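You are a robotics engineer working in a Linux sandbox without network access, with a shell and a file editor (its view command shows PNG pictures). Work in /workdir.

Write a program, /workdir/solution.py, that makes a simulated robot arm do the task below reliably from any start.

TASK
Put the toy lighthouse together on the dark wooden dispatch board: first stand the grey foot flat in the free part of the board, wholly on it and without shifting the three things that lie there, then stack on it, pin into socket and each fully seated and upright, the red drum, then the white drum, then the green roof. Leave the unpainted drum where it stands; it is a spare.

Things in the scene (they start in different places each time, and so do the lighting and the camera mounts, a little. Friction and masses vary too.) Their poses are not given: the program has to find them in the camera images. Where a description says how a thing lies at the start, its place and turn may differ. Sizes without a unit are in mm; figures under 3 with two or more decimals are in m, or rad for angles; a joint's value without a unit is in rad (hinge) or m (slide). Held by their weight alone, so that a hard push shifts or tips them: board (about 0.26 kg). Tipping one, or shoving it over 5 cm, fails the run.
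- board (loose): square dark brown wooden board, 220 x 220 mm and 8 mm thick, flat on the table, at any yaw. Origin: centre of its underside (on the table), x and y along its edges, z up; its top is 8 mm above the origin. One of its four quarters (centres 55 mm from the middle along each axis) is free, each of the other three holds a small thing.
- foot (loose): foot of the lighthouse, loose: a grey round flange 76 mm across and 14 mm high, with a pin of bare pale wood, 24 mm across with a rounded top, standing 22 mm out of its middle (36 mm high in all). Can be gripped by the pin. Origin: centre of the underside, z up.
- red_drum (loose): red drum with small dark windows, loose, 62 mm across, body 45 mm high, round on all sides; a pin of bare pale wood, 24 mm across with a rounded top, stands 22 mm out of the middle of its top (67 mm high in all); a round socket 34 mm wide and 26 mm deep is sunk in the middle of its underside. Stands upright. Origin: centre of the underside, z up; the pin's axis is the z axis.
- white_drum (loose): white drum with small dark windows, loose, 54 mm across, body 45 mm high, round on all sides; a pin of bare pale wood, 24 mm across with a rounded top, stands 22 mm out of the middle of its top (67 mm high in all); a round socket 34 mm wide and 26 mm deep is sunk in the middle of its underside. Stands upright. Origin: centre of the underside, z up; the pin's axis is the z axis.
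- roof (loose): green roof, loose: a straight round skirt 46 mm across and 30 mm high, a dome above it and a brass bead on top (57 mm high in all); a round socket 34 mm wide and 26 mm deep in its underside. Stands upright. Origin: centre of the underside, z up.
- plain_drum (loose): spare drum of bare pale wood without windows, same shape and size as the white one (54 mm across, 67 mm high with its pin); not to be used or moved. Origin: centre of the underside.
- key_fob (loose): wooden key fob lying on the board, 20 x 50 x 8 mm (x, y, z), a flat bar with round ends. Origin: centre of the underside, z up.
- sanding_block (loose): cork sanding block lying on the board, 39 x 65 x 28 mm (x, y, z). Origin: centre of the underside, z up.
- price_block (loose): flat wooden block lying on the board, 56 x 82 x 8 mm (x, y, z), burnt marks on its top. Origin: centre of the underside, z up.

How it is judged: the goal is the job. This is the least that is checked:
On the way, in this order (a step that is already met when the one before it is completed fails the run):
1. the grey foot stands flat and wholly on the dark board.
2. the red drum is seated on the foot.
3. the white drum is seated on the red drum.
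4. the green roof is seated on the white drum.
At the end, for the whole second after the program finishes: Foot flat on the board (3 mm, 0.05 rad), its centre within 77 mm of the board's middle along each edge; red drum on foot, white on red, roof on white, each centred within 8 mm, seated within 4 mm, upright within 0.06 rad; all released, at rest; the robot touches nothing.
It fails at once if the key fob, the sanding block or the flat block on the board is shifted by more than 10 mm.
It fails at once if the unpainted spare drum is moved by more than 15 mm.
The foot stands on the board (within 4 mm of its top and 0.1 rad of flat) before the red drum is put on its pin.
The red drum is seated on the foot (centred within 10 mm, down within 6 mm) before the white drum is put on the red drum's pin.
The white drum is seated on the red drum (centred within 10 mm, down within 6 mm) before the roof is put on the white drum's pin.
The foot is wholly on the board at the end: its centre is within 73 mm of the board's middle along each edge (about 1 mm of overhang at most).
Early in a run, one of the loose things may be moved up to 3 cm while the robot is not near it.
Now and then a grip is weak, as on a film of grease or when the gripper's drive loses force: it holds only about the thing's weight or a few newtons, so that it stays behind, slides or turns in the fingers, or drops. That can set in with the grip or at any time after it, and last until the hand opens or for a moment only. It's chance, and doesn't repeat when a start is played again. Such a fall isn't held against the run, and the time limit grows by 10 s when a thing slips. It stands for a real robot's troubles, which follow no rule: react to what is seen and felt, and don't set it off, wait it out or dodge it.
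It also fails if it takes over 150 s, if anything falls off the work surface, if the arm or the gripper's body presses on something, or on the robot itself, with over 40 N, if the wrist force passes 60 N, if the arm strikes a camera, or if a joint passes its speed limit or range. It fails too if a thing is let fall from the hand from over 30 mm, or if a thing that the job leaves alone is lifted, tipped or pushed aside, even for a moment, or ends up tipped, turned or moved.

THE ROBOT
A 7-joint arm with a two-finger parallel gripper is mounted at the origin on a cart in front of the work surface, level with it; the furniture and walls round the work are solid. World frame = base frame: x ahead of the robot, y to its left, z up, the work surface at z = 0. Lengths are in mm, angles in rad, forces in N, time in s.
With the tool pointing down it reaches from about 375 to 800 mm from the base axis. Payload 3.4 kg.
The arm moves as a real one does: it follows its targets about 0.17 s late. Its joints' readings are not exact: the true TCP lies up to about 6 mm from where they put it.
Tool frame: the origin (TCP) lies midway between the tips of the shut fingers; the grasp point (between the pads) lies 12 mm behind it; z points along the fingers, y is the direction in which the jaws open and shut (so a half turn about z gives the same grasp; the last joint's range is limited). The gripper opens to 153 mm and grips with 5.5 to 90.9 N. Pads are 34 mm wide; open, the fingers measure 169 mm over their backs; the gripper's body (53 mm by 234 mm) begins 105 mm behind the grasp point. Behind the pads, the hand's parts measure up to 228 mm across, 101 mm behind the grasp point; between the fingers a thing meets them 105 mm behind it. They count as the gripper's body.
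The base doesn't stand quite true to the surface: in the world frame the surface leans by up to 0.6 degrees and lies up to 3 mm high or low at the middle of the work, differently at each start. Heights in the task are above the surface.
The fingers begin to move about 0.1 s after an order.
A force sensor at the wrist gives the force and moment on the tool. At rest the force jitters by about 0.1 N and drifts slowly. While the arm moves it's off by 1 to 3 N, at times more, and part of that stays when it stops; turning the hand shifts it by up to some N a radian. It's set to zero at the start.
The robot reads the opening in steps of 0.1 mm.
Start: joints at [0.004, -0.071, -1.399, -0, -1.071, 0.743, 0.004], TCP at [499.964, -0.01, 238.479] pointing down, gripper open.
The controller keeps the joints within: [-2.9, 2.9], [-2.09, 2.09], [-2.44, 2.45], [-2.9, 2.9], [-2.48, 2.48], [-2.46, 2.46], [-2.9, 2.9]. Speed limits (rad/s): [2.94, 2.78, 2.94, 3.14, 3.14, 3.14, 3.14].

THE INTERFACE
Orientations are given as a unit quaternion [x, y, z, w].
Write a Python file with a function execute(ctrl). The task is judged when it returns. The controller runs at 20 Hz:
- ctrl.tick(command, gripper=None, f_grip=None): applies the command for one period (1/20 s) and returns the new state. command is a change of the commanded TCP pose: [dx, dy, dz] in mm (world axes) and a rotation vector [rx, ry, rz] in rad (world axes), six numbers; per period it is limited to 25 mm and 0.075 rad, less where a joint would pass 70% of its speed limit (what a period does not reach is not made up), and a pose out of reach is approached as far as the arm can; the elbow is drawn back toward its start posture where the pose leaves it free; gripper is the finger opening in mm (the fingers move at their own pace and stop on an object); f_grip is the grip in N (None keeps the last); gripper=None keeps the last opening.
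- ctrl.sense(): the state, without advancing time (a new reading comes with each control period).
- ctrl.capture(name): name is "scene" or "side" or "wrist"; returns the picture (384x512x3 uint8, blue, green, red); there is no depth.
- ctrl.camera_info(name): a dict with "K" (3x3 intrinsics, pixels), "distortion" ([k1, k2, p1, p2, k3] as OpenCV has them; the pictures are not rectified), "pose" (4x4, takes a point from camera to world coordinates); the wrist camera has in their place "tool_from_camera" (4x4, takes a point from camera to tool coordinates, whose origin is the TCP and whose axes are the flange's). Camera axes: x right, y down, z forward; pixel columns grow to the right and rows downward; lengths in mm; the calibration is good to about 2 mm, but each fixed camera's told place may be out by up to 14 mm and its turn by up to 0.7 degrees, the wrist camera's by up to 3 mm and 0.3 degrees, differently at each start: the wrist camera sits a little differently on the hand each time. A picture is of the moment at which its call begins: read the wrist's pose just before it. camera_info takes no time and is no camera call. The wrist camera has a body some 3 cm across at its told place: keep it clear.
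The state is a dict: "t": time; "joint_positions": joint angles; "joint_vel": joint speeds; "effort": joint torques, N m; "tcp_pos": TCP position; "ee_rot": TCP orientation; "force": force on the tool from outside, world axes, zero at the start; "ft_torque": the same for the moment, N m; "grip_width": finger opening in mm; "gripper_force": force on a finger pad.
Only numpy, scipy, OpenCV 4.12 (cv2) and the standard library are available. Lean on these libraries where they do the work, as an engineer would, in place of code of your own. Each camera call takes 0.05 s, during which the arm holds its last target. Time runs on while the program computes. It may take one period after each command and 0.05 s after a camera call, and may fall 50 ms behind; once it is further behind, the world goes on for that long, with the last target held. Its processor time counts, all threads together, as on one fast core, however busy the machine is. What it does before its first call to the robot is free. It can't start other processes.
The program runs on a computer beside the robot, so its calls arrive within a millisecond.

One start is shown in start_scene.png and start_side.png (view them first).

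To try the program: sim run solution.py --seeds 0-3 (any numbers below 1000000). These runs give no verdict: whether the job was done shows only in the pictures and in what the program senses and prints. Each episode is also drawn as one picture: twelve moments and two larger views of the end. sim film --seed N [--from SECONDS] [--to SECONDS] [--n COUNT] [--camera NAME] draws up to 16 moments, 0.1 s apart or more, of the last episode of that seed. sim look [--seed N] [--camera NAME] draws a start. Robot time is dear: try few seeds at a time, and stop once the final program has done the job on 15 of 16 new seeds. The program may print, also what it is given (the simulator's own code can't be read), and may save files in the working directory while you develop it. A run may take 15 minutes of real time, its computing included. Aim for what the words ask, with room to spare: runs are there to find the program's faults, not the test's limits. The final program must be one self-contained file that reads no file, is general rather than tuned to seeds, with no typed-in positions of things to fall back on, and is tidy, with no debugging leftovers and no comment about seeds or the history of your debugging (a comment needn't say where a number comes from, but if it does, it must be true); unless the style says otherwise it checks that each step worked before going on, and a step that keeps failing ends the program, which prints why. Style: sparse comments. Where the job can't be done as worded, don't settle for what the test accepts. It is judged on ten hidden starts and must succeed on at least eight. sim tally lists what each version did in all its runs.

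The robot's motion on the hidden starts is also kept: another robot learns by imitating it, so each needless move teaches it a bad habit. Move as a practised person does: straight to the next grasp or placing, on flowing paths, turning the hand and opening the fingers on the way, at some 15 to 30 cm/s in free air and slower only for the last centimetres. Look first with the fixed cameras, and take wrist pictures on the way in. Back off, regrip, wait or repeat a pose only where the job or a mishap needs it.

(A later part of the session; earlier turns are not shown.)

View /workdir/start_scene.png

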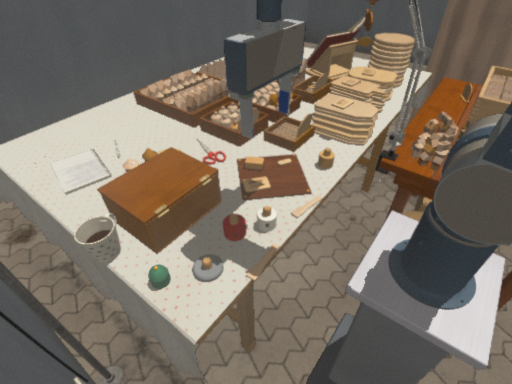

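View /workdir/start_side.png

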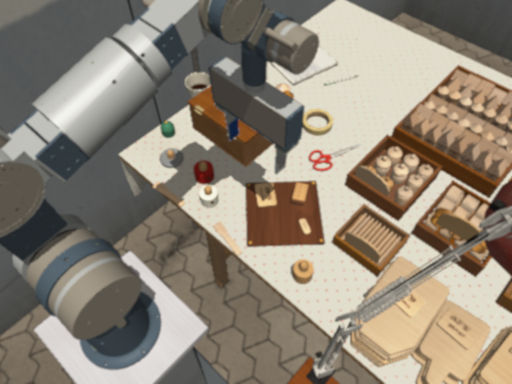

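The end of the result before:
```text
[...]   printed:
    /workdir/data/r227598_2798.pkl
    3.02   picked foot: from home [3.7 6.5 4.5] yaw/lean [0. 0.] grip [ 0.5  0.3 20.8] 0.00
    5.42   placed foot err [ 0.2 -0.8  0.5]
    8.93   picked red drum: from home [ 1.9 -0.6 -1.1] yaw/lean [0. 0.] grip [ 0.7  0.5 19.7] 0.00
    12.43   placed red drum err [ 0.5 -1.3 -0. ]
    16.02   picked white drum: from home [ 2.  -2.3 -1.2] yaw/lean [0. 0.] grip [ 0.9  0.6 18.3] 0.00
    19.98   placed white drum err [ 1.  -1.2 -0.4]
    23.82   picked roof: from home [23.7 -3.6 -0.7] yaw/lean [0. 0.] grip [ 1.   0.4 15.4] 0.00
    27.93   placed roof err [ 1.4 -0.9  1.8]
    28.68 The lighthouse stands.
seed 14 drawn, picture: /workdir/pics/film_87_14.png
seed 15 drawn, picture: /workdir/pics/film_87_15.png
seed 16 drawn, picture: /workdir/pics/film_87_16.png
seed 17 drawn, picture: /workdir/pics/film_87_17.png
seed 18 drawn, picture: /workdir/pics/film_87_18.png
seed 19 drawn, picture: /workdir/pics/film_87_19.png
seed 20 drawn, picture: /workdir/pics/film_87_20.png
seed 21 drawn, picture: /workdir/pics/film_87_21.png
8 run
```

```bash
cd /workdir && cat -n solution.py | sed -n 1,520p
```

```bash
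cd /workdir && cat -n solution.py | sed -n '521,1100p'
```

View /workdir/pics/film_87_15.png

```text
     1	"""Stacks the toy lighthouse in the free quarter of the dispatch board.
     2	
     3	Lengths are in mm. Positions are in the arm's frame, with z measured from the bench.
     4	A hand target is (x, y, z, yaw, lean); at zero lean the fingers point straight down.
     5	"""
     6	from collections import namedtuple
     7	
     8	import cv2
     9	import numpy as np
    10	from scipy.integrate import cumulative_trapezoid
    11	from scipy.ndimage import grey_closing, map_coordinates, maximum_filter
    12	from scipy.optimize import least_squares
    13	from scipy.spatial import KDTree
    14	from scipy.spatial.transform import Rotation
    15	
    16	cv2.setNumThreads(1)
    17	
    18	UP = np.array([0.0, 0.0, 1.0])
    19	BOARD_HALF, BOARD_TOP, TALLEST_ON_BOARD = 110.0, 8.0, 28.0
    20	TALLEST = 135.0  # height given to clutter that no camera sees over
    21	HEADROOM = 12.0
    22	SEARCH_SPAN = 38.0  # how far from its last known place a thing is sought
    23	PERIOD = 0.05
    24	SPEED, LIFT_SPEED, CREEP_SPEED, ACCELERATION = 250.0, 175.0, 11.0, 850.0
    25	TRAVEL = np.array([1, 1, 1, 200, 260])  # mm of travel that a unit of each target coordinate counts as
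    26	MAX_LEAN = 1.08
    27	GRIP_FORCE, TOUCH_FORCE, BUMP_FORCE = 15.0, 2.5, 12.0
    28	ATTEMPTS = 6
    29	
    30	
    31	class Failure(Exception):
    32	    """The job cannot go on."""
    33	
    34	
    35	class Mishap(Exception):
    36	    """A step went wrong and may be tried again."""
    37	
    38	
    39	class Bump(Mishap):
    40	    pass
    41	
    42	
    43	class Loss(Mishap):
    44	    pass
    45	
    46	
    47	def ramp(x, zero, one):
    48	    return np.clip((x - zero) / (one - zero), 0, 1)
    49	
    50	
    51	def frame(position, rotvec=(0, 0, 0)):
    52	    pose = np.eye(4)
    53	    pose[:3, :3] = cv2.Rodrigues(np.asarray(rotvec, float))[0]
    54	    pose[:3, 3] = position
    55	    return pose
    56	
    57	
    58	def apply(pose, points):
    59	    return points @ pose[:3, :3].T + pose[:3, 3]
    60	
    61	
    62	def lattice(*axes):
    63	    return np.stack(np.meshgrid(*axes, indexing="ij"), -1)
    64	
    65	
    66	def level_distance(a, b):
    67	    return np.linalg.norm(a[..., :2] - b[..., :2], axis=-1)
    68	
    69	
    70	def tilt(pose):
    71	    return np.arccos(np.clip(pose[2, 2], -1, 1))
    72	
    73	
    74	# ---------------------------------------------------------------- shapes and colours
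    75	
    76	# A shape is a list of convex solids, each a cloud of points with a colour.
    77	Solid = namedtuple("Solid", "points colour")
    78	Part = namedtuple("Part", "name shape radius body height grip_width grip_height")
    79	
    80	
    81	def turned(profile, colour):
    82	    a = np.linspace(0, 2 * np.pi, 48, endpoint=False)
    83	    rings = [np.c_[r * np.cos(a), r * np.sin(a), np.full_like(a, z)] for r, z in profile]
    84	    return Solid(np.vstack(rings), colour)
    85	
    86	
    87	def cuboid(x, y, z, colour=None):
    88	    return Solid(lattice(x, y, z).reshape(-1, 3).astype(float), colour)
    89	
    90	
    91	def cloud(shape):
    92	    return np.vstack([solid.points for solid in shape])
    93	
    94	
    95	def pin(z):
    96	    return turned([(12, z), (12, z + 17), (10.5, z + 19.5), (7, z + 22)], "pale")
    97	
    98	
    99	def drum(name, radius, colour):
   100	    shape = [turned([(radius - 0.3, 0), (radius - 0.3, 45)], colour), pin(45)]
   101	    return Part(name, shape, radius, body=45, height=67, grip_width=2 * radius, grip_height=18)
   102	
   103	
   104	FOOT = Part("foot", [turned([(37.6, 0), (37.6, 10), (33.6, 14)], "neutral"), pin(14)],
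   105	            radius=38, body=14, height=36, grip_width=24, grip_height=20)
   106	RED = drum("red drum", 31, "red")
   107	WHITE = drum("white drum", 27, "neutral")
   108	SPARE = drum("spare drum", 27, "pale")
   109	ROOF = Part("roof", [turned([(22.7, 0), (22.7, 30), (20, 37), (15, 44), (6, 50)], "green"),
   110	                     turned([(2.3, 49.3), (3.7, 50.8), (4.2, 52.8), (3.7, 54.8), (2.3, 56.3)], "pale")],
   111	            radius=23, body=30, height=57, grip_width=46, grip_height=13)
   112	ORDER = (FOOT, RED, WHITE, ROOF)
   113	PARTS = ORDER + (SPARE,)
   114	BOARD = [cuboid((-BOARD_HALF, BOARD_HALF), (-BOARD_HALF, BOARD_HALF), (0, BOARD_TOP), "brown")]
   115	
   116	# What the hand hides from the wrist camera and from the fixed cameras, in the tool frame.
   117	HAND_FROM_WRIST = [cuboid((-21, 21), (-118, 118), (-170, -117))]
   118	HAND_FROM_AFAR = [cuboid((-34, 34), (-122, 122), (-215, -110)), cuboid((-70, 70), (-70, 70), (-480, -200))]
   119	
   120	
   121	def pads(opening):
   122	    return [cuboid((-15.2, 15.2), side * (opening / 2 + np.array([-0.7, 3.2])), (-62.7, -5.3), "blue")
   123	            for side in (-1, 1)]
   124	
   125	
   126	def fingers(opening):
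   127	    def section(side, z, back):
   128	        return cuboid((-19, 19), side * (opening / 2 + np.array([-2, back])), [z])
   129	
   130	    return [Solid(cloud([section(side, 2, 10), section(side, -113, 20)]), None) for side in (-1, 1)]
   131	
   132	
   133	def likeness(colour, tint):
   134	    """How well a tint (log brightness, log red/green, log green/blue) fits a colour, 0 to 1."""
   135	    u, v = tint[..., 1], tint[..., 2]
   136	    if colour == "red":
   137	        return ramp(u - 1.3 * v, 0.15, 0.35)
   138	    if colour == "green":
   139	        return ramp(u, -0.02, -0.1) * ramp(v - u, 0.08, 0.2) * ramp(v, -0.06, 0)
   140	    if colour == "blue":
   141	        return ramp(v, -0.15, -0.3)
   142	    if colour == "pale":
   143	        return ramp(v, 0.07, 0.17) * ramp(v - u, -0.1, 0.02) * ramp(u, 0.48, 0.36) * ramp(u, -0.08, 0)
   144	    if colour == "brown":
   145	        return ramp(u + v, 0.06, 0.22)
   146	    return ramp(np.hypot(u, v), 0.24, 0.12)
   147	
   148	
   149	# ---------------------------------------------------------------- fitting shapes to pictures
   150	
   151	CELL = 4.0
   152	XS, YS = np.arange(280, 780, CELL), np.arange(-560, 560, CELL)
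   153	CELLS = lattice(XS, YS)
   154	IN_REACH = (np.abs(np.linalg.norm(CELLS, axis=-1) - 585) < 235) & (CELLS[..., 0] > 335)
   155	
   156	Outline = namedtuple("Outline", "points normals colours")
   157	Fit = namedtuple("Fit", "pose support seen")
   158	
   159	
   160	class View:
   161	    """An undistorted picture with its white-balanced tints, its camera pose and a mask of what is clear."""
   162	
   163	    def __init__(self, image, K, pose):
   164	        self.image, self.K = image, K
   165	        self.place(pose)
   166	        pixels = image[::8, ::8].reshape(-1, 3)
   167	        cloth = np.median(pixels[np.argsort(pixels.min(1))[-len(pixels) // 12:]], 0)
   168	        levels = np.log(np.arange(256)[:, None, None] / cloth + 0.04).astype(np.float32)
   169	        self.tint = cv2.transform(cv2.LUT(image, levels), np.array([[0.1, 0.1, 0.1], [0, -1, 1], [-1, 1, 0]]))
   170	        self.clear = np.ones(image.shape[:2], np.uint8)
   171	
   172	    def place(self, pose):
   173	        self.pose, self.eye = pose, pose[:3, 3]
   174	        self.matrix = self.K @ np.linalg.inv(pose)[:3]
   175	
   176	    def project(self, points):
   177	        return cv2.perspectiveTransform(points.reshape(-1, 1, 3), self.matrix).reshape(*points.shape[:-1], 2)
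   178	
   179	    def hide(self, shape, pose, margin=2):
   180	        for solid in shape:
   181	            hull = cv2.convexHull(self.project(apply(pose, solid.points)).round().astype(np.int32))
   182	            cv2.fillConvexPoly(self.clear, hull, 0)
   183	            cv2.polylines(self.clear, [hull], True, 0, 2 * margin)
   184	
   185	    def on_cells(self, layer, z):
   186	        """A layer of the picture as it lies over the bench's cells at height z."""
   187	        cell = np.array([[0, CELL, XS[0]], [CELL, 0, YS[0]], [0, 0, z], [0, 0, 1]])
   188	        return cv2.warpPerspective(layer, self.matrix @ cell, (len(YS), len(XS)),
   189	                                   flags=cv2.INTER_LINEAR | cv2.WARP_INVERSE_MAP)
   190	
   191	    def colour_map(self, colour, z):
   192	        return likeness(colour, self.on_cells(self.tint, z))
   193	
   194	
   195	class Camera:
   196	    def __init__(self, ctrl, name):
   197	        self.ctrl, self.name = ctrl, name
   198	        info = ctrl.camera_info(name)
   199	        self.K = np.array(info["K"], float)
   200	        self.pose = np.array(info["tool_from_camera" if name == "wrist" else "pose"], float)
   201	        self.maps = cv2.initUndistortRectifyMap(self.K, np.array(info["distortion"], float), None,
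   202	                                                self.K, (512, 384), cv2.CV_16SC2)
   203	
   204	    def capture(self, mount=np.eye(4)):
   205	        image = cv2.remap(self.ctrl.capture(self.name), *self.maps, cv2.INTER_LINEAR,
   206	                          borderMode=cv2.BORDER_REPLICATE)
   207	        return View(image, self.K, mount @ self.pose)
   208	
   209	
   210	def sample(layer, pixels):
   211	    return cv2.remap(layer, pixels.astype(np.float32), None, cv2.INTER_LINEAR)
   212	
   213	
   214	def outline(view, shape, pose, count):
   215	    """Points (in the shape's frame) and outward picture normals along the silhouettes of the solids."""
   216	    points, normals, colours = np.zeros((0, 3)), np.zeros((0, 2)), np.zeros(0, object)
   217	    for solid in sorted(shape, key=lambda s: -np.linalg.norm(apply(pose, s.points.mean(0)) - view.eye)):
   218	        pixels = view.project(apply(pose, solid.points)).astype(np.float32)
   219	        hull = cv2.convexHull(pixels, returnPoints=False).ravel()
   220	        if len(points):
   221	            behind = view.project(apply(pose, points)).tolist()
   222	            keep = np.array([cv2.pointPolygonTest(pixels[hull], p, True) < -2 for p in behind])
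   223	            points, normals, colours = points[keep], normals[keep], colours[keep]
   224	        hull = np.r_[hull, hull[0]]
   225	        sides = np.diff(pixels[hull], axis=0)
   226	        lengths = np.linalg.norm(sides, axis=1)
   227	        run = np.r_[0, np.cumsum(lengths)]
   228	        n = int(np.clip(run[-1] / 2, 3, count))
   229	        at = (np.arange(n) + 0.5) * run[-1] / n
   230	        side = np.searchsorted(run, at) - 1
   231	        points = np.r_[points, np.column_stack([np.interp(at, run, c) for c in solid.points[hull].T])]
   232	        normals = np.r_[normals, sides[side, ::-1] * (1, -1) / lengths[side, None]]
   233	        colours = np.r_[colours, np.full(n, solid.colour, object)]
   234	    return Outline(points, normals, colours)
   235	
   236	
   237	def in_sight(view, shape, pose):
   238	    """The share of the shape's outline that the view shows."""
   239	    return sample(view.clear, view.project(apply(pose, outline(view, shape, pose, 16).points))[None]).mean()
   240	
   241	
   242	def colour_fit(colours, tints):
   243	    fit = np.zeros(tints.shape[:-1], np.float32)
   244	    for colour in set(colours):
   245	        fit[colours == colour] = likeness(colour, tints[colours == colour])
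   246	    return fit
   247	
   248	
   249	def match(view, shape, pose, slack, shifts=np.zeros((1, 3))):
   250	    """Score, 0 to 1, of the shape at each shift: its colour inside the outline and an edge across it."""
   251	    line = outline(view, shape, pose, 32)
   252	    pixels = view.project(apply(pose, line.points)[:, None] + shifts)
   253	    reach = max(1.3, slack * view.K[0, 0] / np.linalg.norm(pose[:3, 3] - view.eye))
   254	    inside, outside = (sample(view.tint, pixels + s * reach * line.normals[:, None]) for s in (-1, 1))
   255	    edge = np.tanh(np.linalg.norm(inside - outside, axis=-1) / 0.15)
   256	    if shape is BOARD:
   257	        edge *= 1 - likeness("brown", outside)  # shadows draw edges across it
   258	    score = colour_fit(line.colours, inside) * (0.25 + 0.75 * edge)
   259	    return np.where(sample(view.clear, pixels), score, 0.3).mean(0)
   260	
   261	
   262	def search(views, shape, pose, span, step):
   263	    """The best score and pose among the level shifts of the shape within span."""
   264	    offsets = np.arange(-(span // step), span // step + 1) * step
   265	    shifts = lattice(offsets, offsets, [0]).reshape(-1, 3)
   266	    shifts = shifts[np.linalg.norm(shifts, axis=1) <= span]
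   267	    scores = np.mean([match(view, shape, pose, 0.8 * step, shifts) for view in views], 0)
   268	    return float(scores.max()), frame(shifts[scores.argmax()]) @ pose
   269	
   270	
   271	def find_edges(view, line, pixels, reach):
   272	    """Offset along each normal to the likeliest edge, its weight, and whether it is in the clear."""
   273	    offsets = np.arange(-reach - 2, reach + 2.1, 0.5)
   274	    probes = pixels[:, None] + offsets[:, None] * line.normals[:, None]
   275	    image, tint = sample(view.image, probes).astype(np.float32), sample(view.tint, probes)
   276	    slope = np.linalg.norm(image[:, 6:-2] - image[:, 2:-6], axis=-1)
   277	    change = np.tanh(np.linalg.norm(tint[:, 8:] - tint[:, :-8], axis=-1) / 0.25)
   278	    weight = change * (0.1 + 0.9 * colour_fit(line.colours, tint[:, :-8])) * np.minimum(slope / 20, 1)
   279	    offsets, rows = offsets[4:-4], np.arange(len(pixels))
   280	    weight *= (slope == maximum_filter(slope, (1, 3))) & (np.abs(offsets) < reach)
   281	    best = (weight * slope ** 0.25 * (1 - 0.4 * (offsets / reach) ** 2)).argmax(1)
   282	    near = (best[:, None] + np.arange(-2, 3)).clip(0, len(offsets) - 1)
   283	    mass = np.maximum(slope[rows[:, None], near] - 0.6 * slope[rows, best, None], 0) + 1e-6
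   284	    seen = sample(view.clear, probes[:, 2:-2]).all(1)
   285	    return (mass * offsets[near]).sum(1) / mass.sum(1), weight[rows, best] * seen, seen
   286	
   287	
   288	def refine(view, shape, pose, doubt, reaches=(4, 2.5), count=48):
   289	    """Fits the outline to the edges; doubt is the prior spread of the shift and the turn (0: fixed)."""
   290	    doubt = np.asarray(doubt, float)
   291	    free = doubt > 0
   292	
   293	    def moved(x):
   294	        change = np.zeros(6)
   295	        change[free] = x * doubt[free]
   296	        return frame(pose[:3, 3] + change[:3], change[3:]) @ frame(-pose[:3, 3]) @ pose
   297	
   298	    def gaps(x):
   299	        return ((view.project(apply(moved(x), line.points)) - pixels) * line.normals).sum(1) - offset
   300	
   301	    x = np.zeros(free.sum())
   302	    for reach in reaches:
   303	        line = outline(view, shape, moved(x), count)
   304	        pixels = view.project(apply(moved(x), line.points))
   305	        offset, weight, seen = find_edges(view, line, pixels, reach)
   306	        x = least_squares(lambda x: np.r_[weight * gaps(x), 0.5 * x], x, loss="soft_l1",
   307	                          f_scale=0.1 * reach, ftol=1e-3, max_nfev=12).x
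   308	    support = ((np.abs(gaps(x)) < 1) & (weight > 0.25)).sum() / max(seen.sum(), 1)
   309	    return Fit(moved(x), support, seen.mean())
   310	
   311	
   312	def locate(view, part, pose, span, doubt, least_seen=0.45):
   313	    """The part's pose within span of where it is expected, or None."""
   314	    if in_sight(view, part.shape, pose) < least_seen:
   315	        return None
   316	    score, start = search([view], part.shape, pose, span, 3.0 if span > 12 else 1.5)
   317	    fit = refine(view, part.shape, start, doubt)
   318	    good = score > 0.42 and fit.support > 0.4 and fit.seen > least_seen
   319	    return fit.pose if good and abs(fit.pose[2, 3] - pose[2, 3]) < 14 else None
   320	
   321	
   322	def resting_poses(part, spot):
   323	    """The ways a part may lie at a spot after a fall: upright, askew, on its side or leaning on its top."""
   324	    toppled = () if part is FOOT else ((np.pi / 2, 16), (2.1, 12))
   325	    for angle, count in ((0, 1), (0.2, 6), *toppled):
   326	        for heading in np.linspace(0, 2 * np.pi, count, endpoint=False):
   327	            turn = frame(0, (angle * np.cos(heading), angle * np.sin(heading), 0))
   328	            middle, lowest = apply(turn, UP * part.body / 2), apply(turn, cloud(part.shape))[:, 2].min()
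   329	            yield frame(spot - np.r_[middle[:2], lowest]) @ turn
   330	
   331	
   332	def likely_poses(views, part, spot, span):
   333	    found = [search(views, part.shape, pose, span, 4.5) for pose in resting_poses(part, spot)]
   334	    return sorted(found, key=lambda option: -option[0])
   335	
   336	
   337	def locate_fallen(wrist, views, part, spot, span):
   338	    """The pose of a part that lies somehow within span of a spot, or None."""
   339	    def merit(fit):
   340	        return match(wrist, part.shape, fit.pose, 1.5)[0] * (0.5 + 0.5 * fit.support) * (fit.seen > 0.5)
   341	
   342	    fits = [refine(wrist, part.shape, pose, (4, 4, 5, 0.12, 0.12, 0.12), (8, 5, 3, 2.5))
   343	            for _, pose in likely_poses([wrist], part, spot, span)[:8]]
   344	    best = max(fits, key=lambda fit: merit(fit) + sum(search([v], part.shape, fit.pose, 6, 3)[0] for v in views) / 2)
   345	    if merit(best) < (0.4 if part.shape[0].colour == "neutral" else 0.5):
   346	        return None
   347	    return best.pose if tilt(best.pose) > 0.06 else frame(best.pose[:3, 3])
   348	
   349	
   350	# ---------------------------------------------------------------- surveying the bench
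   351	
   352	def averaged(layer, mask):
   353	    return cv2.filter2D(layer, -1, mask.astype(np.float32) / mask.sum())
   354	
   355	
   356	def kernel_cells(radius):
   357	    offsets = np.arange(-(radius // CELL), radius // CELL + 1) * CELL
   358	    return lattice(offsets, offsets)
   359	
   360	
   361	def ring(inner, outer):
   362	    radius = np.linalg.norm(kernel_cells(outer), axis=-1)
   363	    return (radius >= inner) & (radius <= outer)
   364	
   365	
   366	def disc(position, radius):
   367	    return level_distance(CELLS, position) < radius
   368	
   369	
   370	def best_cells(score, count):
   371	    score = averaged(score * IN_REACH, ring(0, CELL))
   372	    peaks = (score == maximum_filter(score, 11)) & (score > 0)
   373	    return CELLS[peaks][np.argsort(-score[peaks])[:count]]
   374	
   375	
   376	def find_board(view):
   377	    """Rough pose of the board: a square of wood with bare cloth round it."""
   378	    cloth, wood = view.colour_map("neutral", BOARD_TOP), view.colour_map("brown", BOARD_TOP)
   379	    options = []
   380	    for yaw in np.arange(0, np.pi / 2, np.pi / 40):
   381	        extent = np.abs(kernel_cells(180) @ frame(0, yaw * UP)[:2, :2]).max(-1) - BOARD_HALF
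   382	        score = averaged(wood - cloth, extent < 0) + 2 * averaged(cloth, (extent > 4) & (extent < 24))
   383	        score *= IN_REACH
   384	        options.append((score.max(), frame(np.r_[CELLS.reshape(-1, 2)[score.argmax()], 0], yaw * UP)))
   385	    return max(options, key=lambda option: option[0])[1]
   386	
   387	
   388	def fit_board(view, pose, span, turns=(0,), height_doubt=0):
   389	    _, start = max((search([view], BOARD, pose @ frame(0, turn * UP), span, 5.0) for turn in turns),
   390	                   key=lambda option: option[0])
   391	    return refine(view, BOARD, start, (5, 5, height_doubt, 0, 0, 0.04), (8, 4, 2.5), 100)
   392	
   393	
   394	def read_board(wrist, views, board):
   395	    """In the board's frame: the points covered by things, and the roomiest spot of the free quarter."""
   396	    offsets = np.arange(-99, 100, 2.0)
   397	    points = lattice(offsets, offsets, [BOARD_TOP + 8])[:, :, 0]
   398	    paleness, weight = 0.0, 1e-6
   399	    for view in [wrist] + views:
   400	        pixels = view.project(apply(board, points))
   401	        tint = cv2.blur(sample(view.tint, pixels), (3, 3))
   402	        # The things are yellower than the board, in shadow and in glare alike.
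   403	        hue = np.arctan2(tint[..., 2], tint[..., 1])
   404	        trust = sample(view.clear, pixels) * (2.0 if view is wrist else 1.0)
   405	        paleness += trust * ramp(hue - np.median(hue), 0.06, 0.2)
   406	        weight += trust
   407	    paleness = cv2.morphologyEx(paleness / weight, cv2.MORPH_OPEN, np.ones((5, 5)))
   408	    things = points[paleness > 0.4]
   409	    quarter = min(lattice((-1, 1), (-1, 1)).reshape(-1, 2),
   410	                  key=lambda sides: paleness[(np.abs(points[..., :2] - 55 * sides) < 36).all(-1)].sum())
   411	    spots = lattice(*np.outer(quarter, np.arange(48, 62, 2.0)), [BOARD_TOP]).reshape(-1, 3)
   412	    room = np.minimum(KDTree(things[:, :2]).query(spots[:, :2])[0], BOARD_HALF - np.abs(spots[:, :2]).max(1))
   413	    return things, spots[room.argmax()]
   414	
   415	
   416	def candidates(views, part):
   417	    """Likely places of an upright part, from its colours at their heights."""
   418	    colour, score = part.shape[0].colour, 1.0
   419	    for view in views:
   420	        if part is ROOF:
   421	            seen = averaged(view.colour_map(colour, 25), ring(0, 18))
   422	        else:
   423	            seen = averaged(view.colour_map("pale", part.body + 12), ring(0, 9))
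   424	            seen *= averaged(view.colour_map(colour, part.body), ring(16, part.radius - 2)) ** 2
   425	        if part is SPARE:
   426	            seen *= averaged(view.colour_map("neutral", 30), ring(44, 56))
   427	        score = score * (0.02 + maximum_filter(seen, 3))
   428	    return best_cells(score, 5)
   429	
   430	
   431	def find_parts(views):
   432	    """Position of each part; the best matches go first, and two parts never share a place."""
   433	    options = []
   434	    for part in PARTS:
   435	        for place in candidates(views, part):
   436	            scores, poses = zip(*(search([v], part.shape, frame(np.r_[place, 0]), 12, 2.4) for v in views))
   437	            options.append((np.mean(scores), part.name, np.mean(poses, 0)[:3, 3]))
   438	    found = {}
   439	    for score, name, position in sorted(options, key=lambda option: -option[0]):
   440	        if name not in found and score > 0.25 and all(level_distance(position, p) > 45 for p in found.values()):
   441	            found[name] = position
   442	    return found
   443	
   444	
   445	def clutter_heights(views):
   446	    """Upper bound on the height of what stands in each cell: space is empty where cloth shows through it."""
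   447	    heights = np.full(CELLS.shape[:2], TALLEST, np.float32)
   448	    for view in views:
   449	        brightness, u, v = cv2.split(cv2.medianBlur(view.tint, 5))
   450	        bleached_wood = (brightness > -0.03) & (v - np.minimum(u, 0) > 0.07)
   451	        cloth = ((np.hypot(u, v) < 0.14) & ~bleached_wood) * view.clear
   452	        cloth = cv2.morphologyEx(cloth, cv2.MORPH_OPEN, np.ones((3, 3)))
   453	        for z in np.arange(0, TALLEST, 10):
   454	            heights[(view.on_cells(cloth, z) > 0) & (heights > z)] = z
   455	    return heights
   456	
   457	
   458	def changes(before, after):
   459	    """For each cell, how much the pictures differ just above the bench."""
   460	    maps = [new.on_cells(np.tanh(np.linalg.norm(new.tint - old.tint, axis=-1) / 0.2) ** 2, 22)
   461	            for old, new in zip(before, after)]
   462	    return np.prod([0.05 + averaged(m, ring(0, 22)) for m in maps], 0)
   463	
   464	
   465	# ---------------------------------------------------------------- planning moves
   466	
   467	def orientation(targets):
   468	    return Rotation.from_euler("yz", np.stack([np.pi + targets[..., 4], targets[..., 3]], -1))
   469	
   470	
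   471	def upright_target(position, yaw):
   472	    return np.r_[position, yaw, 0.0]
   473	
   474	
   475	class Stroke:
   476	    """A smooth change of the hand target over time."""
   477	
   478	    def __init__(self, change, speed=SPEED, push=ACCELERATION, braking=ACCELERATION, start=0.0):
   479	        self.change, self.start = change, start
   480	        self.length = max(np.linalg.norm(change * TRAVEL), 0.01)
   481	        speed = min(speed, np.sqrt(4 * self.length / np.pi / (1 / push + 1 / braking)))
   482	        rise, fall = np.pi * speed / 2 / push, np.pi * speed / 2 / braking
   483	        self.duration = self.length / speed + (rise + fall) / 2
   484	        self.times = np.linspace(0, self.duration, 80)
   485	        pace = ramp(self.times, 0, rise) * ramp(self.times, self.duration, self.duration - fall)
   486	        run = cumulative_trapezoid(np.sin(np.pi / 2 * pace) ** 2, initial=0)
   487	        self.shares = run / run[-1]
   488	
   489	    @property
   490	    def end(self):
   491	        return self.start + self.duration
   492	
   493	    def share(self, t):
   494	        return np.interp(t - self.start, self.times, self.shares)
   495	
   496	    def at(self, t):
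   497	        return np.multiply.outer(self.share(t), self.change)
   498	
   499	
   500	class Route:
   501	    """Up, across and down, overlapping as far as floor (the least height along the way) allows."""
   502	
   503	    def __init__(self, origin, goal, floor=None, arch=0.0, landing_speed=LIFT_SPEED):
   504	        self.origin, self.goal = origin.copy(), goal.copy()
   505	        if floor is None:
   506	            floor = np.full(2, min(origin[2], goal[2]) - 1)
   507	        top, vertical = max(floor.max() + arch, origin[2], goal[2]), np.eye(5)[2]
   508	        self.up = Stroke((top - origin[2]) * vertical, LIFT_SPEED)
   509	        self.across = Stroke((goal - origin) * (1 - vertical))
   510	        self.down = Stroke((goal[2] - top) * vertical, landing_speed, 600.0, 350.0, start=np.inf)
   511	        times = np.arange(0, self.up.duration + self.across.duration + self.down.duration + 0.2, PERIOD / 2)
   512	
   513	        def is_clear():
   514	            share = self.across.share(times)
   515	            under_way = np.minimum(share, 1 - share) * self.across.length > 3
   516	            least = np.interp(share, np.linspace(0, 1, len(floor)), floor)
   517	            return (self.at(times)[:, 2] >= least - 0.01)[under_way].all()
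   518	
   519	        while not is_clear():
   520	            self.across.start += PERIOD
```

```text
   521	        self.down.start = max(self.up.end - 0.1, self.across.end - self.down.duration, 0)
   522	        while not is_clear():
   523	            self.down.start += PERIOD
   524	        self.end = max(self.up.end, self.across.end, self.down.end)
   525	        # The gate is the moment at which the hand is about to go down among things.
   526	        self.gate = min(times[self.at(times)[:, 2] >= floor[-1] - HEADROOM / 2].max(initial=0), self.end)
   527	
   528	    def at(self, t):
   529	        return self.origin + self.up.at(t) + self.across.at(t) + self.down.at(t)
   530	
   531	
   532	def hand_points(opening):
   533	    """Points on the fingers, the gripper's body, the camera and the wrist, in the tool frame."""
   534	    sides = np.array([[-1], [1]])
   535	    return cloud([cuboid((-17, 0, 17), (sides * (opening / 2 + np.array([0, 8]))).ravel(), [0]),
   536	                  cuboid((-17, 0, 17), (sides * (opening / 2 + np.array([0, 14]))).ravel(), (-45, -80)),
   537	                  cuboid((-27, 0, 27), np.linspace(-117, 117, 14), (-113, -165, -215)),
   538	                  cuboid((-90, -55), (-15, 25), (-185, -230)),
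   539	                  cuboid((-70, 0, 70), (-70, 0, 70), (-280, -350, -420))])
   540	
   541	
   542	def least_heights(heights, points, targets, margin):
   543	    """For each target, the TCP height at which the points would touch something."""
   544	    grown = cv2.dilate(heights, ring(0, margin + 1).astype(np.uint8))
   545	    offsets = points @ orientation(targets).as_matrix().transpose(0, 2, 1)
   546	    cells = (targets[:, None, :2] + offsets[..., :2] - CELLS[0, 0]) / CELL
   547	    under = map_coordinates(grown, np.moveaxis(cells, -1, 0), order=0, mode="nearest")
   548	    return (under - offsets[..., 2]).max(1)
   549	
   550	
   551	def best_target(heights, points, targets, present, cost=0.0):
   552	    """The target that leaves the hand most room and is well within reach, for the least movement."""
   553	    wrist = targets[:, :3] - 330 * orientation(targets).apply(UP)
   554	    cost = cost + np.linalg.norm((targets - present)[:, 3:], axis=1) + 0.5 * np.abs(targets[:, 3])
   555	    cost += level_distance(targets, present) / 300 + 40 * ramp(np.linalg.norm(wrist[:, :2], axis=1), 400, 330)
   556	    is_finger = points[:, 2] > -100
   557	    for group, harm in ((points[is_finger], 1), (points[~is_finger], 2)):
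   558	        for margin, weight in ((0, 20), (4, 10), (8, 4), (12, 2), (20, 0.4)):
   559	            cost += harm * weight * ramp(least_heights(heights, group, targets, margin) - targets[:, 2], -8, 2)
   560	    return targets[cost.argmin()]
   561	
   562	
   563	def grasps(part, pose, yaw):
   564	    """Targets from which the part can be gripped, and a cost for each."""
   565	    axis = pose[:3, 2]
   566	    if tilt(pose) < 0.8:
   567	        yaws = np.r_[yaw, np.linspace(-1.5, 1.5, 31)]
   568	        along, across = (axis[0] * np.cos(yaws + a) + axis[1] * np.sin(yaws + a) for a in (0, np.pi / 2))
   569	        heights = part.grip_height + 30 * np.abs(across)
   570	        return np.c_[pose[:3, 3] + np.outer(heights, axis), yaws, np.arctan2(along, axis[2])], 15 * np.abs(across)
   571	    # The further the hand leans toward a toppled part's top now, the less it must lean to stand it up.
   572	    heading = np.arctan2(axis[1], axis[0])
   573	    targets = np.array([(0, 0, 0, heading + k * np.pi, lean * (-1) ** k) for k in (-1, 0, 1)
   574	                        for lean in (0, 0.26, 0.52, 0.78) if abs(heading + k * np.pi) < 2])
   575	    targets[:, :3] = apply(pose, min(30, part.body - 4) * UP) + 7 * orientation(targets).apply(UP)
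   576	    return targets, 8 * (0.78 - np.abs(targets[:, 4]))
   577	
   578	
   579	# ---------------------------------------------------------------- the arm
   580	
   581	class Arm:
   582	    def __init__(self, ctrl):
   583	        self.ctrl, self.camera = ctrl, Camera(ctrl, "wrist")
   584	        self.bench = 0.0
   585	        self.read(ctrl.sense())
   586	        self.target = upright_target(self.position, 0)
   587	        self.turn = orientation(self.target)
   588	        self.opening = self.width
   589	
   590	    def read(self, state):
   591	        self.position = state["tcp_pos"] - self.bench * UP
   592	        self.pose = frame(self.position, Rotation.from_quat(state["ee_rot"]).as_rotvec())
   593	        self.force, self.width, self.pad_force = np.array(state["force"]), state["grip_width"], state["gripper_force"]
   594	
   595	    def measure_from(self, bench):
   596	        self.bench = bench
   597	        self.target[2] -= bench
   598	        self.read(self.ctrl.sense())
   599	
   600	    def command(self, target):
   601	        step = target[:3] - self.target[:3]
   602	        twist = (orientation(target) * self.turn.inv()).as_rotvec()
   603	        step /= max(1, np.linalg.norm(step) / 24)
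   604	        twist /= max(1, np.linalg.norm(twist) / 0.074)
   605	        self.read(self.ctrl.tick(np.r_[step, twist], self.opening, GRIP_FORCE))
   606	        self.target = np.r_[self.target[:3] + step, target[3:]]
   607	        self.turn = Rotation.from_rotvec(twist) * self.turn
   608	
   609	    def settle(self):
   610	        """Lets the arm come to rest and takes over its pose if it could not reach the target."""
   611	        for _ in range(5):
   612	            self.command(self.target)
   613	        turn = Rotation.from_matrix(self.pose[:3, :3])
   614	        if np.linalg.norm(self.position - self.target[:3]) > 6 or (turn * self.turn.inv()).magnitude() > 0.04:
   615	            self.target[:3], self.turn = self.position, turn
   616	
   617	    def look(self, mask_fingers=True):
   618	        self.read(self.ctrl.sense())
   619	        view = self.camera.capture(self.pose)
   620	        view.hide(HAND_FROM_WRIST + (fingers(self.width) if mask_fingers else []), self.pose)
   621	        return view
   622	
   623	    def calibrate_camera(self):
   624	        """Corrects the camera's place on the hand from where it sees the pads; returns that picture."""
   625	        view = self.look(mask_fingers=False)
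   626	        fit = refine(view, pads(self.width), self.pose, (4, 4, 4, 0, 0, 0), (9, 4, 2.5))
   627	        if fit.support > 0.6:
   628	            self.camera.pose = np.linalg.inv(fit.pose) @ view.pose
   629	            view.place(self.pose @ self.camera.pose)
   630	        view.hide(fingers(self.width), self.pose)
   631	        return view
   632	
   633	    def move_fingers(self, opening):
   634	        self.opening = opening
   635	        for tick in range(30):
   636	            before = self.width
   637	            self.command(self.target)
   638	            if abs(self.width - opening) < 4 or (tick > 2 and abs(self.width - before) < 0.4):
   639	                return
   640	
   641	    def check_force(self):
   642	        if np.linalg.norm(self.force) > BUMP_FORCE:
   643	            raise Bump("the hand met something")
   644	
   645	    def follow(self, route, opening=None, watch=None, feel=None):
   646	        """Runs a route. watch(view) gives a better goal or None; the route waits at its gate for one."""
   647	        clock, rate, elapsed, next_look, looked = 0.0, 1.0, 0.0, 0.3, False
   648	        goal, corrections, sighted, misses = route.goal, [], watch is None, 0
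   649	
   650	        def target():
   651	            return route.at(clock) + sum(c.at(elapsed) for c in corrections)
   652	
   653	        try:
   654	            while not sighted or clock < route.gate or np.linalg.norm((goal - self.target) * TRAVEL) > 0.8:
   655	                to_gate = route.gate - clock
   656	                correcting = max([c.end for c in corrections], default=0) - elapsed
   657	                waiting = not sighted or 0 < to_gate < correcting - 0.1
   658	                rate = min(1, rate + 0.2, to_gate / 0.25 if waiting else 1)
   659	                looking = bool(watch) and elapsed >= next_look and (not sighted or clock < route.end - 0.4)
   660	                # A picture holds the arm for a period, which the periods on either side make up.
   661	                step = PERIOD * (1 + 0.5 * looked + 0.5 * looking)
   662	                clock, elapsed, looked = clock + rate * step, elapsed + step, looking
   663	                if opening and clock >= route.across.start:
   664	                    self.opening = opening
   665	                self.command(target())
   666	                if feel:
   667	                    feel()
   668	                if looking:
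   669	                    next_look = elapsed + 0.3
   670	                    better = watch(self.look())
   671	                    if better is not None:
   672	                        corrections.append(Stroke(better - goal, 160.0, 450.0, 450.0, elapsed))
   673	                        goal, sighted = better, True
   674	                    elif not sighted and to_gate < 0.1:
   675	                        misses += 1
   676	                        if misses > 2:
   677	                            raise Mishap("the wrist camera does not see it")
   678	        except Bump:
   679	            self.command(np.r_[self.position + 3 * UP, self.target[3:]])
   680	            raise
   681	        except Mishap as mishap:
   682	            # Brake without sinking any further, and rise from a part that has fallen under the fingers.
   683	            height = self.position[2]
   684	            for slowed in (0.65, 0.35, 0.1):
   685	                clock += rate * slowed * PERIOD
   686	                height += 6 * isinstance(mishap, Loss)
   687	                self.command(np.maximum(target(), (-np.inf, -np.inf, height, -np.inf, -np.inf)))
   688	            raise
   689	
   690	    def lower_until_touch(self, place, lowest):
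   691	        """Creeps down over place until the load is borne; False if that is not felt by the height lowest."""
   692	        free = self.force[2]
   693	        while self.force[2] - free < TOUCH_FORCE and self.force[2] < 2 * TOUCH_FORCE:
   694	            if self.target[2] < lowest:
   695	                return False
   696	            drift = np.clip(0.15 * (place[:2] - self.position[:2]), -0.3, 0.3)
   697	            self.command(self.target + np.r_[drift, -CREEP_SPEED * PERIOD, 0, 0])
   698	        self.command(np.r_[self.target[:2], self.position[2] - 0.5, self.target[3:]])
   699	        return True
   700	
   701	
   702	# ---------------------------------------------------------------- what is where
   703	
   704	class Bench:
   705	    """The board, the parts and the clutter, found by the cameras and kept up to date."""
   706	
   707	    def __init__(self, ctrl, arm):
   708	        self.arm = arm
   709	        self.cameras = [Camera(ctrl, name) for name in ("scene", "side")]
   710	        self.stack = []
   711	        views = self.overview()
   712	        wrist = arm.calibrate_camera()
   713	        fit = fit_board(wrist, find_board(views[1]), 60, np.linspace(-0.15, 0.15, 7), height_doubt=4)
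   714	        if fit.support < 0.45:
   715	            raise Failure("the board was not found")
   716	        arm.measure_from(fit.pose[2, 3])
   717	        self.board = frame(-arm.bench * UP) @ fit.pose
   718	        wrist.place(frame(-arm.bench * UP) @ wrist.pose)
   719	        # The fixed cameras are shifted to agree with the wrist camera on where the board lies.
   720	        for camera, view in zip(self.cameras, views):
   721	            camera.pose = frame(self.board[:3, 3] - fit_board(view, self.board, 55).pose[:3, 3]) @ camera.pose
   722	            view.place(camera.pose)
   723	        self.first_views, self.lookout = views, arm.target.copy()
   724	        self.things, self.spot = read_board(wrist, views, self.board)
   725	        self.homes = find_parts(views)
   726	        clutter, near_known = clutter_heights(views + [wrist]), self.on_board(CELLS, 20)
   727	        for part in PARTS:
   728	            if part.name not in self.homes:
   729	                raise Failure(f"the {part.name} was not found")
   730	            clutter[disc(self.homes[part.name], part.radius + 10)] = 0
   731	            near_known |= disc(self.homes[part.name], part.radius + 30)
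   732	        clutter[self.on_board(CELLS, 4) | (near_known & (clutter < 100))] = 0
   733	        self.clutter = grey_closing(clutter, 13)
   734	        self.poses = {name: frame(home) for name, home in self.homes.items()}
   735	
   736	    def overview(self):
   737	        views = [camera.capture() for camera in self.cameras]
   738	        for view in views:
   739	            view.hide(HAND_FROM_AFAR + fingers(self.arm.width), self.arm.pose, 5)
   740	        return views
   741	
   742	    def position(self, part):
   743	        return self.poses[part.name][:3, 3]
   744	
   745	    def on_board(self, points, margin=0):
   746	        return np.abs((points[..., :2] - self.board[:2, 3]) @ self.board[:2, :2]).max(-1) < BOARD_HALF + margin
   747	
   748	    def ground(self, point):
   749	        return np.r_[point[:2], BOARD_TOP * self.on_board(point)]
   750	
   751	    def heights(self, without=None):
   752	        heights = self.clutter.copy()
   753	        heights[self.on_board(CELLS)] = BOARD_TOP
   754	        cells = ((apply(self.board, self.things)[:, :2] - CELLS[0, 0]) / CELL).round().astype(int)
   755	        heights[tuple(cells.clip(0, np.array(heights.shape) - 1).T)] = BOARD_TOP + TALLEST_ON_BOARD
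   756	        for part in PARTS:
   757	            for solid in part.shape if part is not without else ():
   758	                points = apply(self.poses[part.name], solid.points)
   759	                hull = cv2.convexHull(((points[:, :2] - CELLS[0, 0]) / CELL)[:, ::-1].round().astype(np.int32))
   760	                heights = np.maximum(heights, cv2.fillConvexPoly(np.zeros_like(heights), hull, points[:, 2].max()))
   761	        return heights
   762	
   763	    def seat(self):
   764	        """Where the underside of the next part belongs."""
   765	        if not self.stack:
   766	            return apply(self.board, self.spot)
   767	        return self.position(self.stack[-1]) + self.stack[-1].body * UP
   768	
   769	    def is_seat(self, pose):
   770	        error = pose[:3, 3] - self.seat()
   771	        return np.linalg.norm(error[:2]) < 7.5 and abs(error[2]) < 7 and tilt(pose) < 0.1
   772	
   773	    def hide_others(self, view, part):
   774	        for other in PARTS:
   775	            if other is not part:
   776	                view.hide(other.shape, self.poses[other.name])
   777	
   778	    def track_neighbours(self, view, part):
   779	        for other in PARTS:
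   780	            pose = self.poses[other.name]
   781	            if other is not part and other not in self.stack and in_sight(view, other.shape, pose) > 0.7:
   782	                score, moved = search([view], other.shape, pose, SEARCH_SPAN, 4.0)
   783	                if score > max(0.6, match(view, other.shape, pose, 3.2)[0] + 0.15):
< truncated lines 264-271 >
...               if fit.support > 0.5:
   792	                    self.board = fit.pose
   793	        elif level_distance(self.seat(), view.eye) < 180:
   794	            top = self.stack[-1]
   795	            pose = locate(view, top, self.poses[top.name], SEARCH_SPAN, (3, 3, 0, 0, 0, 0), least_seen=0.6)
   796	            if pose is not None and level_distance(pose[:3, 3], self.position(top)) > least_shift:
   797	                shift = frame(pose[:3, 3] - self.position(top))
   798	                for part in self.stack:
   799	                    self.poses[part.name] = shift @ self.poses[part.name]
   800	
   801	    def stray_spot(self, part):
   802	        """Where a lost part most likely lies; the arm must stand as it did in the first pictures."""
   803	        views = self.overview()
   804	        changed = changes(self.first_views, views)
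   805	        for other in self.stack:
   806	            changed[disc(self.position(other), 50)] = 0
   807	        views.append(self.arm.look())
   808	        for view in views:
   809	            self.hide_others(view, part)
   810	        spots = [*best_cells(changed, 7), self.position(part)]
   811	        _, pose = max((likely_poses(views, part, self.ground(spot), 24)[0] for spot in spots), key=lambda o: o[0])
   812	        return self.ground(apply(pose, UP * part.body / 2))
   813	
   814	
   815	# ---------------------------------------------------------------- the job
   816	
   817	class Job:
   818	    def __init__(self, ctrl):
   819	        self.arm = Arm(ctrl)
   820	        self.bench = Bench(ctrl, self.arm)
   821	        self.grip = None  # the held part's pose in the tool frame
   822	
   823	    def is_held(self, part):
   824	        return self.grip is not None and abs(self.arm.width - part.grip_width) < 3
   825	
   826	    def track_grip(self, view, part):
   827	        """Updates the held part's pose in the hand, where it may slide or turn, and hides it in the view."""
   828	        view.place(self.arm.camera.pose)
   829	        shifts = lattice(np.arange(-6, 7, 1.5), [0], np.arange(-10, 29, 2.0)).reshape(-1, 3)
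   830	        options = []
   831	        for angle in (0, -0.2, 0.2, -0.45, 0.45):
   832	            pose = frame(-10 * UP, (0, angle, 0)) @ frame(10 * UP) @ self.grip
   833	            scores = match(view, part.shape, pose, 1.5, shifts) - 0.002 * np.linalg.norm(shifts, axis=1)
   834	            options.append((scores.max() - 0.15 * abs(angle), frame(shifts[scores.argmax()]) @ pose))
   835	            if options[0][0] > 0.62:
   836	                break
   837	        fit = refine(view, part.shape, max(options, key=lambda option: option[0])[1], (2, 1, 2, 0, 0.06, 0))
   838	        if abs(tilt(fit.pose) - np.pi) < 0.06:
   839	            fit = refine(view, part.shape, frame(fit.pose[:3, 3], (0, np.pi, 0)), (2, 1, 2, 0, 0, 0))
   840	        if fit.support > 0.5:
   841	            self.grip = fit.pose
   842	        view.hide(part.shape, self.grip, 4)
   843	        view.place(self.arm.pose @ self.arm.camera.pose)
   844	
   845	    def load_points(self, part, opening):
   846	        return np.r_[hand_points(opening), apply(self.grip, cloud(part.shape)[::3])]
   847	
   848	    def hover(self, part, position, yaw):
   849	        """The target that holds the part upright just above position."""
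   850	        lean = np.clip(np.arctan2(self.grip[0, 2], -self.grip[2, 2]), -MAX_LEAN, MAX_LEAN)
   851	        turn = orientation(np.r_[position, yaw, lean])
   852	        lowest = turn.apply(apply(self.grip, part.shape[0].points))[:, 2].min()
   853	        return np.r_[position - np.r_[turn.apply(self.grip[:3, 3])[:2], lowest - 2.5], yaw, lean]
   854	
   855	    def route(self, goal, points, held=None, least=0.0):
   856	        origin = self.arm.target
   857	        if np.linalg.norm(np.delete((goal - origin) * TRAVEL, 2)) < 14:
   858	            return Route(origin, goal)
   859	        floor = least_heights(self.bench.heights(held), points, np.linspace(origin, goal, 80), 12) + HEADROOM
   860	        landing_speed = 70.0 if abs(goal[4]) > 0.06 else LIFT_SPEED
   861	        return Route(origin, goal, np.maximum(floor, least), 10 if held else 22, landing_speed)
   862	
   863	    def pick(self, part):
   864	        arm, bench = self.arm, self.bench
   865	        opening = part.grip_width + (26 if part is FOOT else 20)
   866	        expected, sighted = bench.poses[part.name], False
   867	        turning = 0.04 * (tilt(expected) > 0)
   868	
   869	        def grasp(present, may_turn):
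   870	            targets, cost = grasps(part, bench.poses[part.name], present[3])
   871	            if may_turn:
   872	                return best_target(bench.heights(part), hand_points(opening), targets, present, cost)
   873	            return targets[np.linalg.norm((targets - present)[:, 3:], axis=1).argmin()]
   874	
   875	        def watch(view):
   876	            nonlocal goal, sighted
   877	            far = level_distance(arm.position, goal) > 40
   878	            if far:
   879	                bench.track_neighbours(view, part)
   880	            # Only a view from straight above shows the size, and so the height, well enough.
   881	            doubt = (3, 3, 0, 0, 0, 0) if far else (3, 3, 2, turning, turning, turning)
   882	            pose = locate(view, part, bench.poses[part.name], 9 if sighted and not far else SEARCH_SPAN, doubt)
   883	            if pose is None or abs(pose[2, 3] - expected[2, 3]) > 14:
   884	                return None
   885	            bench.poses[part.name], sighted = pose, True
   886	            goal = grasp(goal, far and not turning)
   887	            return goal
   888	
   889	        goal = grasp(arm.target, False)
   890	        at_hand = np.linalg.norm(np.delete((goal - arm.target) * TRAVEL, 2)) < 14 and arm.target[2] < goal[2] + 50
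   891	        goal = grasp(arm.target, not at_hand)
   892	        route = self.route(goal, hand_points(max(opening, arm.opening)), least=RED.height + HEADROOM)
   893	        arm.follow(route, opening, None if at_hand else watch, arm.check_force)
   894	        arm.move_fingers(part.grip_width - 10)
   895	        if abs(arm.width - part.grip_width) >= 3:
   896	            raise Mishap(f"the fingers closed to {arm.width:.0f} mm")
   897	        held = np.linalg.inv(arm.pose) @ bench.poses[part.name]
   898	        self.grip = frame(held[:3, 3] * (1, 0, 1), (0, np.arctan2(held[0, 2], held[2, 2]), 0))
   899	        self.track_grip(arm.look(), part)
   900	        bench.poses[part.name] = arm.pose @ self.grip
   901	
   902	    def carry(self, part, destination, yaw):
   903	        """Takes the held part to destination(), which the pictures on the way may update."""
   904	        arm, bench = self.arm, self.bench
   905	        source, grip = arm.target.copy(), self.grip
   906	        on_ground = self.is_resting(part)
   907	
   908	        def leaving():
   909	            return on_ground and level_distance(arm.target, source) < min(50, level_distance(arm.target, destination()))
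   910	
   911	        def watch(view):
   912	            self.track_grip(view, part)
   913	            if leaving() and np.linalg.norm(self.grip[:3, 3] - grip[:3, 3]) > 5:
   914	                raise Mishap("it is sliding in the fingers")
   915	            bench.track_seat(view, least_shift=12)
   916	            return self.hover(part, destination(), yaw)
   917	
   918	        def feel():
   919	            if not self.is_held(part) or arm.pad_force < 0.02:
   920	                raise Loss("it slipped from the fingers")
   921	            if leaving() and arm.pad_force < 0.7 * GRIP_FORCE:
   922	                raise Mishap("the grip is weak")
   923	            if not on_ground or np.linalg.norm(arm.position - source[:3]) > 5:
   924	                arm.check_force()
   925	
   926	        goal = self.hover(part, destination(), yaw)
   927	        least = source[2] + 20 if on_ground else goal[2] + HEADROOM
   928	        arm.follow(self.route(goal, self.load_points(part, part.grip_width), part, least), None, watch, feel)
   929	
   930	    def is_resting(self, part):
   931	        """Whether the held part is still where it was gripped."""
   932	        return np.linalg.norm((self.arm.pose @ self.grip)[:3, 3] - self.bench.position(part)) < 6
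   933	
   934	    def set_down(self, part, position):
   935	        arm = self.arm
   936	        goal = self.hover(part, position, arm.target[3])
   937	        if not arm.lower_until_touch(goal, goal[2] - 12) and self.is_held(part):
   938	            # In a weak grip the part slides up the pads without the touch being felt.
   939	            self.track_grip(arm.look(), part)
   940	            if (arm.pose @ self.grip)[2, 3] < position[2] - 6:
   941	                raise Mishap("nothing bears it")
   942	        self.bench.poses[part.name] = frame(np.r_[(arm.pose @ self.grip)[:2, 3], position[2]])
   943	        self.let_go(part)
   944	
   945	    def let_go(self, part):
   946	        self.grip = None
   947	        self.arm.move_fingers(part.grip_width + 20)
   948	
   949	    def best_placing(self, part, positions, yaws):
   950	        """The position and yaw at which the held part is best set down."""
   951	        arm = self.arm
   952	        options = [(position, yaw) for position in positions for yaw in np.r_[arm.target[3], yaws]]
   953	        targets = np.array([self.hover(part, *option) for option in options])
   954	        best = best_target(self.bench.heights(part), hand_points(part.grip_width + 20), targets, arm.target)
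   955	        return options[np.abs(targets - best).sum(1).argmin()]
   956	
   957	    def place(self, part):
   958	        bench = self.bench
   959	        _, yaw = self.best_placing(part, [bench.seat()], np.linspace(-1.5, 1.5, 16))
   960	        self.carry(part, bench.seat, yaw)
   961	        self.set_down(part, bench.seat())
   962	        pose = locate(self.arm.look(), part, bench.poses[part.name], 9, (3, 3, 3, 0, 0, 0))
   963	        if pose is None or not bench.is_seat(pose):
   964	            raise Mishap("it is not seated")
   965	        bench.poses[part.name] = pose
   966	
   967	    def put_aside(self, part):
   968	        """Stands the held part on a spot of the bench that a part has been taken from."""
   969	        bench = self.bench
   970	        standing = [bench.position(other) for other in PARTS if other is not part]
   971	        vacant = [home for home in bench.homes.values() if level_distance(np.array(standing), home).min() > 75]
   972	        position, yaw = self.best_placing(part, vacant or [bench.homes[part.name]], np.linspace(-2, 2, 21))
   973	        self.carry(part, lambda: position, yaw)
   974	        self.set_down(part, position)
   975	
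   976	    def look_for(self, part, spot, span):
   977	        """Looks down on a spot from clear of everything; the part's pose if it lies within span, or None."""
   978	        arm, bench, points = self.arm, self.bench, hand_points(120)
   979	        goal = upright_target(spot, arm.target[3])
   980	        goal[2] = max(TALLEST + 15, arm.target[2], least_heights(bench.heights(), points, goal[None], 12)[0] + HEADROOM)
   981	        arm.follow(self.route(goal, points, least=TALLEST), 120, feel=arm.check_force)
   982	        arm.settle()
   983	        wrist, views = arm.look(), bench.overview()
   984	        bench.track_seat(wrist, least_shift=4)
   985	        for view in [wrist] + views:
   986	            bench.hide_others(view, part)
   987	        return locate_fallen(wrist, views, part, spot, span)
   988	
   989	    def find_again(self, part):
   990	        """The part's pose after a mishap: left behind, seated after all, under the hand or further off."""
   991	        arm, bench = self.arm, self.bench
   992	        view = arm.look()
   993	        for guess in (bench.position(part), bench.seat()):
   994	            if level_distance(guess, arm.position) < 60:
   995	                pose = locate(view, part, frame(guess), 9, (3, 3, 3, 0.06, 0.06, 0))
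   996	                if pose is not None and tilt(pose) < 0.06 and abs(pose[2, 3] - guess[2]) < 7:
   997	                    return frame(pose[:3, 3])
   998	        pose = self.look_for(part, bench.ground(arm.position), 85)
   999	        if pose is None:
  1000	            arm.follow(self.route(bench.lookout, hand_points(arm.opening), least=TALLEST), 153)
  1001	            arm.settle()
  1002	            pose = self.look_for(part, bench.stray_spot(part), 35)
  1003	        if pose is None:
  1004	            raise Failure(f"the {part.name} is nowhere to be seen")
  1005	        return pose
  1006	
  1007	    def recover(self, part):
  1008	        arm, bench = self.arm, self.bench
  1009	        if self.is_held(part):
  1010	            arm.settle()
  1011	            self.track_grip(arm.look(), part)
  1012	        if self.is_held(part) and not self.is_resting(part) and not bench.is_seat(arm.pose @ self.grip):
  1013	            self.put_aside(part)
  1014	        self.let_go(part)
  1015	        bench.poses[part.name] = self.find_again(part)
  1016	
  1017	    def add_to_stack(self, part):
  1018	        bench = self.bench
  1019	        for attempt in range(ATTEMPTS):
  1020	            try:
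  1021	                if attempt:
  1022	                    self.recover(part)
  1023	                if tilt(bench.poses[part.name]) > 0.8:
  1024	                    self.pick(part)
  1025	                    self.put_aside(part)
  1026	                    self.arm.settle()
  1027	                if not bench.is_seat(bench.poses[part.name]):
  1028	                    self.pick(part)
  1029	                    self.place(part)
  1030	                bench.stack.append(part)
  1031	                return
  1032	            except Mishap as mishap:
  1033	                print(f"{part.name}: {mishap}")
  1034	        raise Failure(f"the {part.name} could not be seated in {ATTEMPTS} tries")
  1035	
  1036	    def run(self):
  1037	        arm, bench = self.arm, self.bench
  1038	        for part in ORDER:
  1039	            self.add_to_stack(part)
  1040	        clear = max(arm.target[2], bench.position(ROOF)[2] + ROOF.height + 20)
  1041	        arm.follow(Route(arm.target, np.r_[arm.target[:2], clear, arm.target[3:]]))
  1042	        if locate(arm.look(), ROOF, bench.poses[ROOF.name], 6, (3, 3, 3, 0, 0, 0)) is None:
  1043	            raise Failure("the roof is no longer seen on the tower")
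  1044	        if not bench.on_board(bench.position(FOOT), -FOOT.radius):
  1045	            raise Failure("the foot has been pushed over the board's edge")
  1046	
  1047	
  1048	def execute(ctrl):
  1049	    try:
  1050	        Job(ctrl).run()
  1051	        print("The lighthouse stands.")
  1052	    except Failure as failure:
  1053	        print(f"Stopped: {failure}")
```

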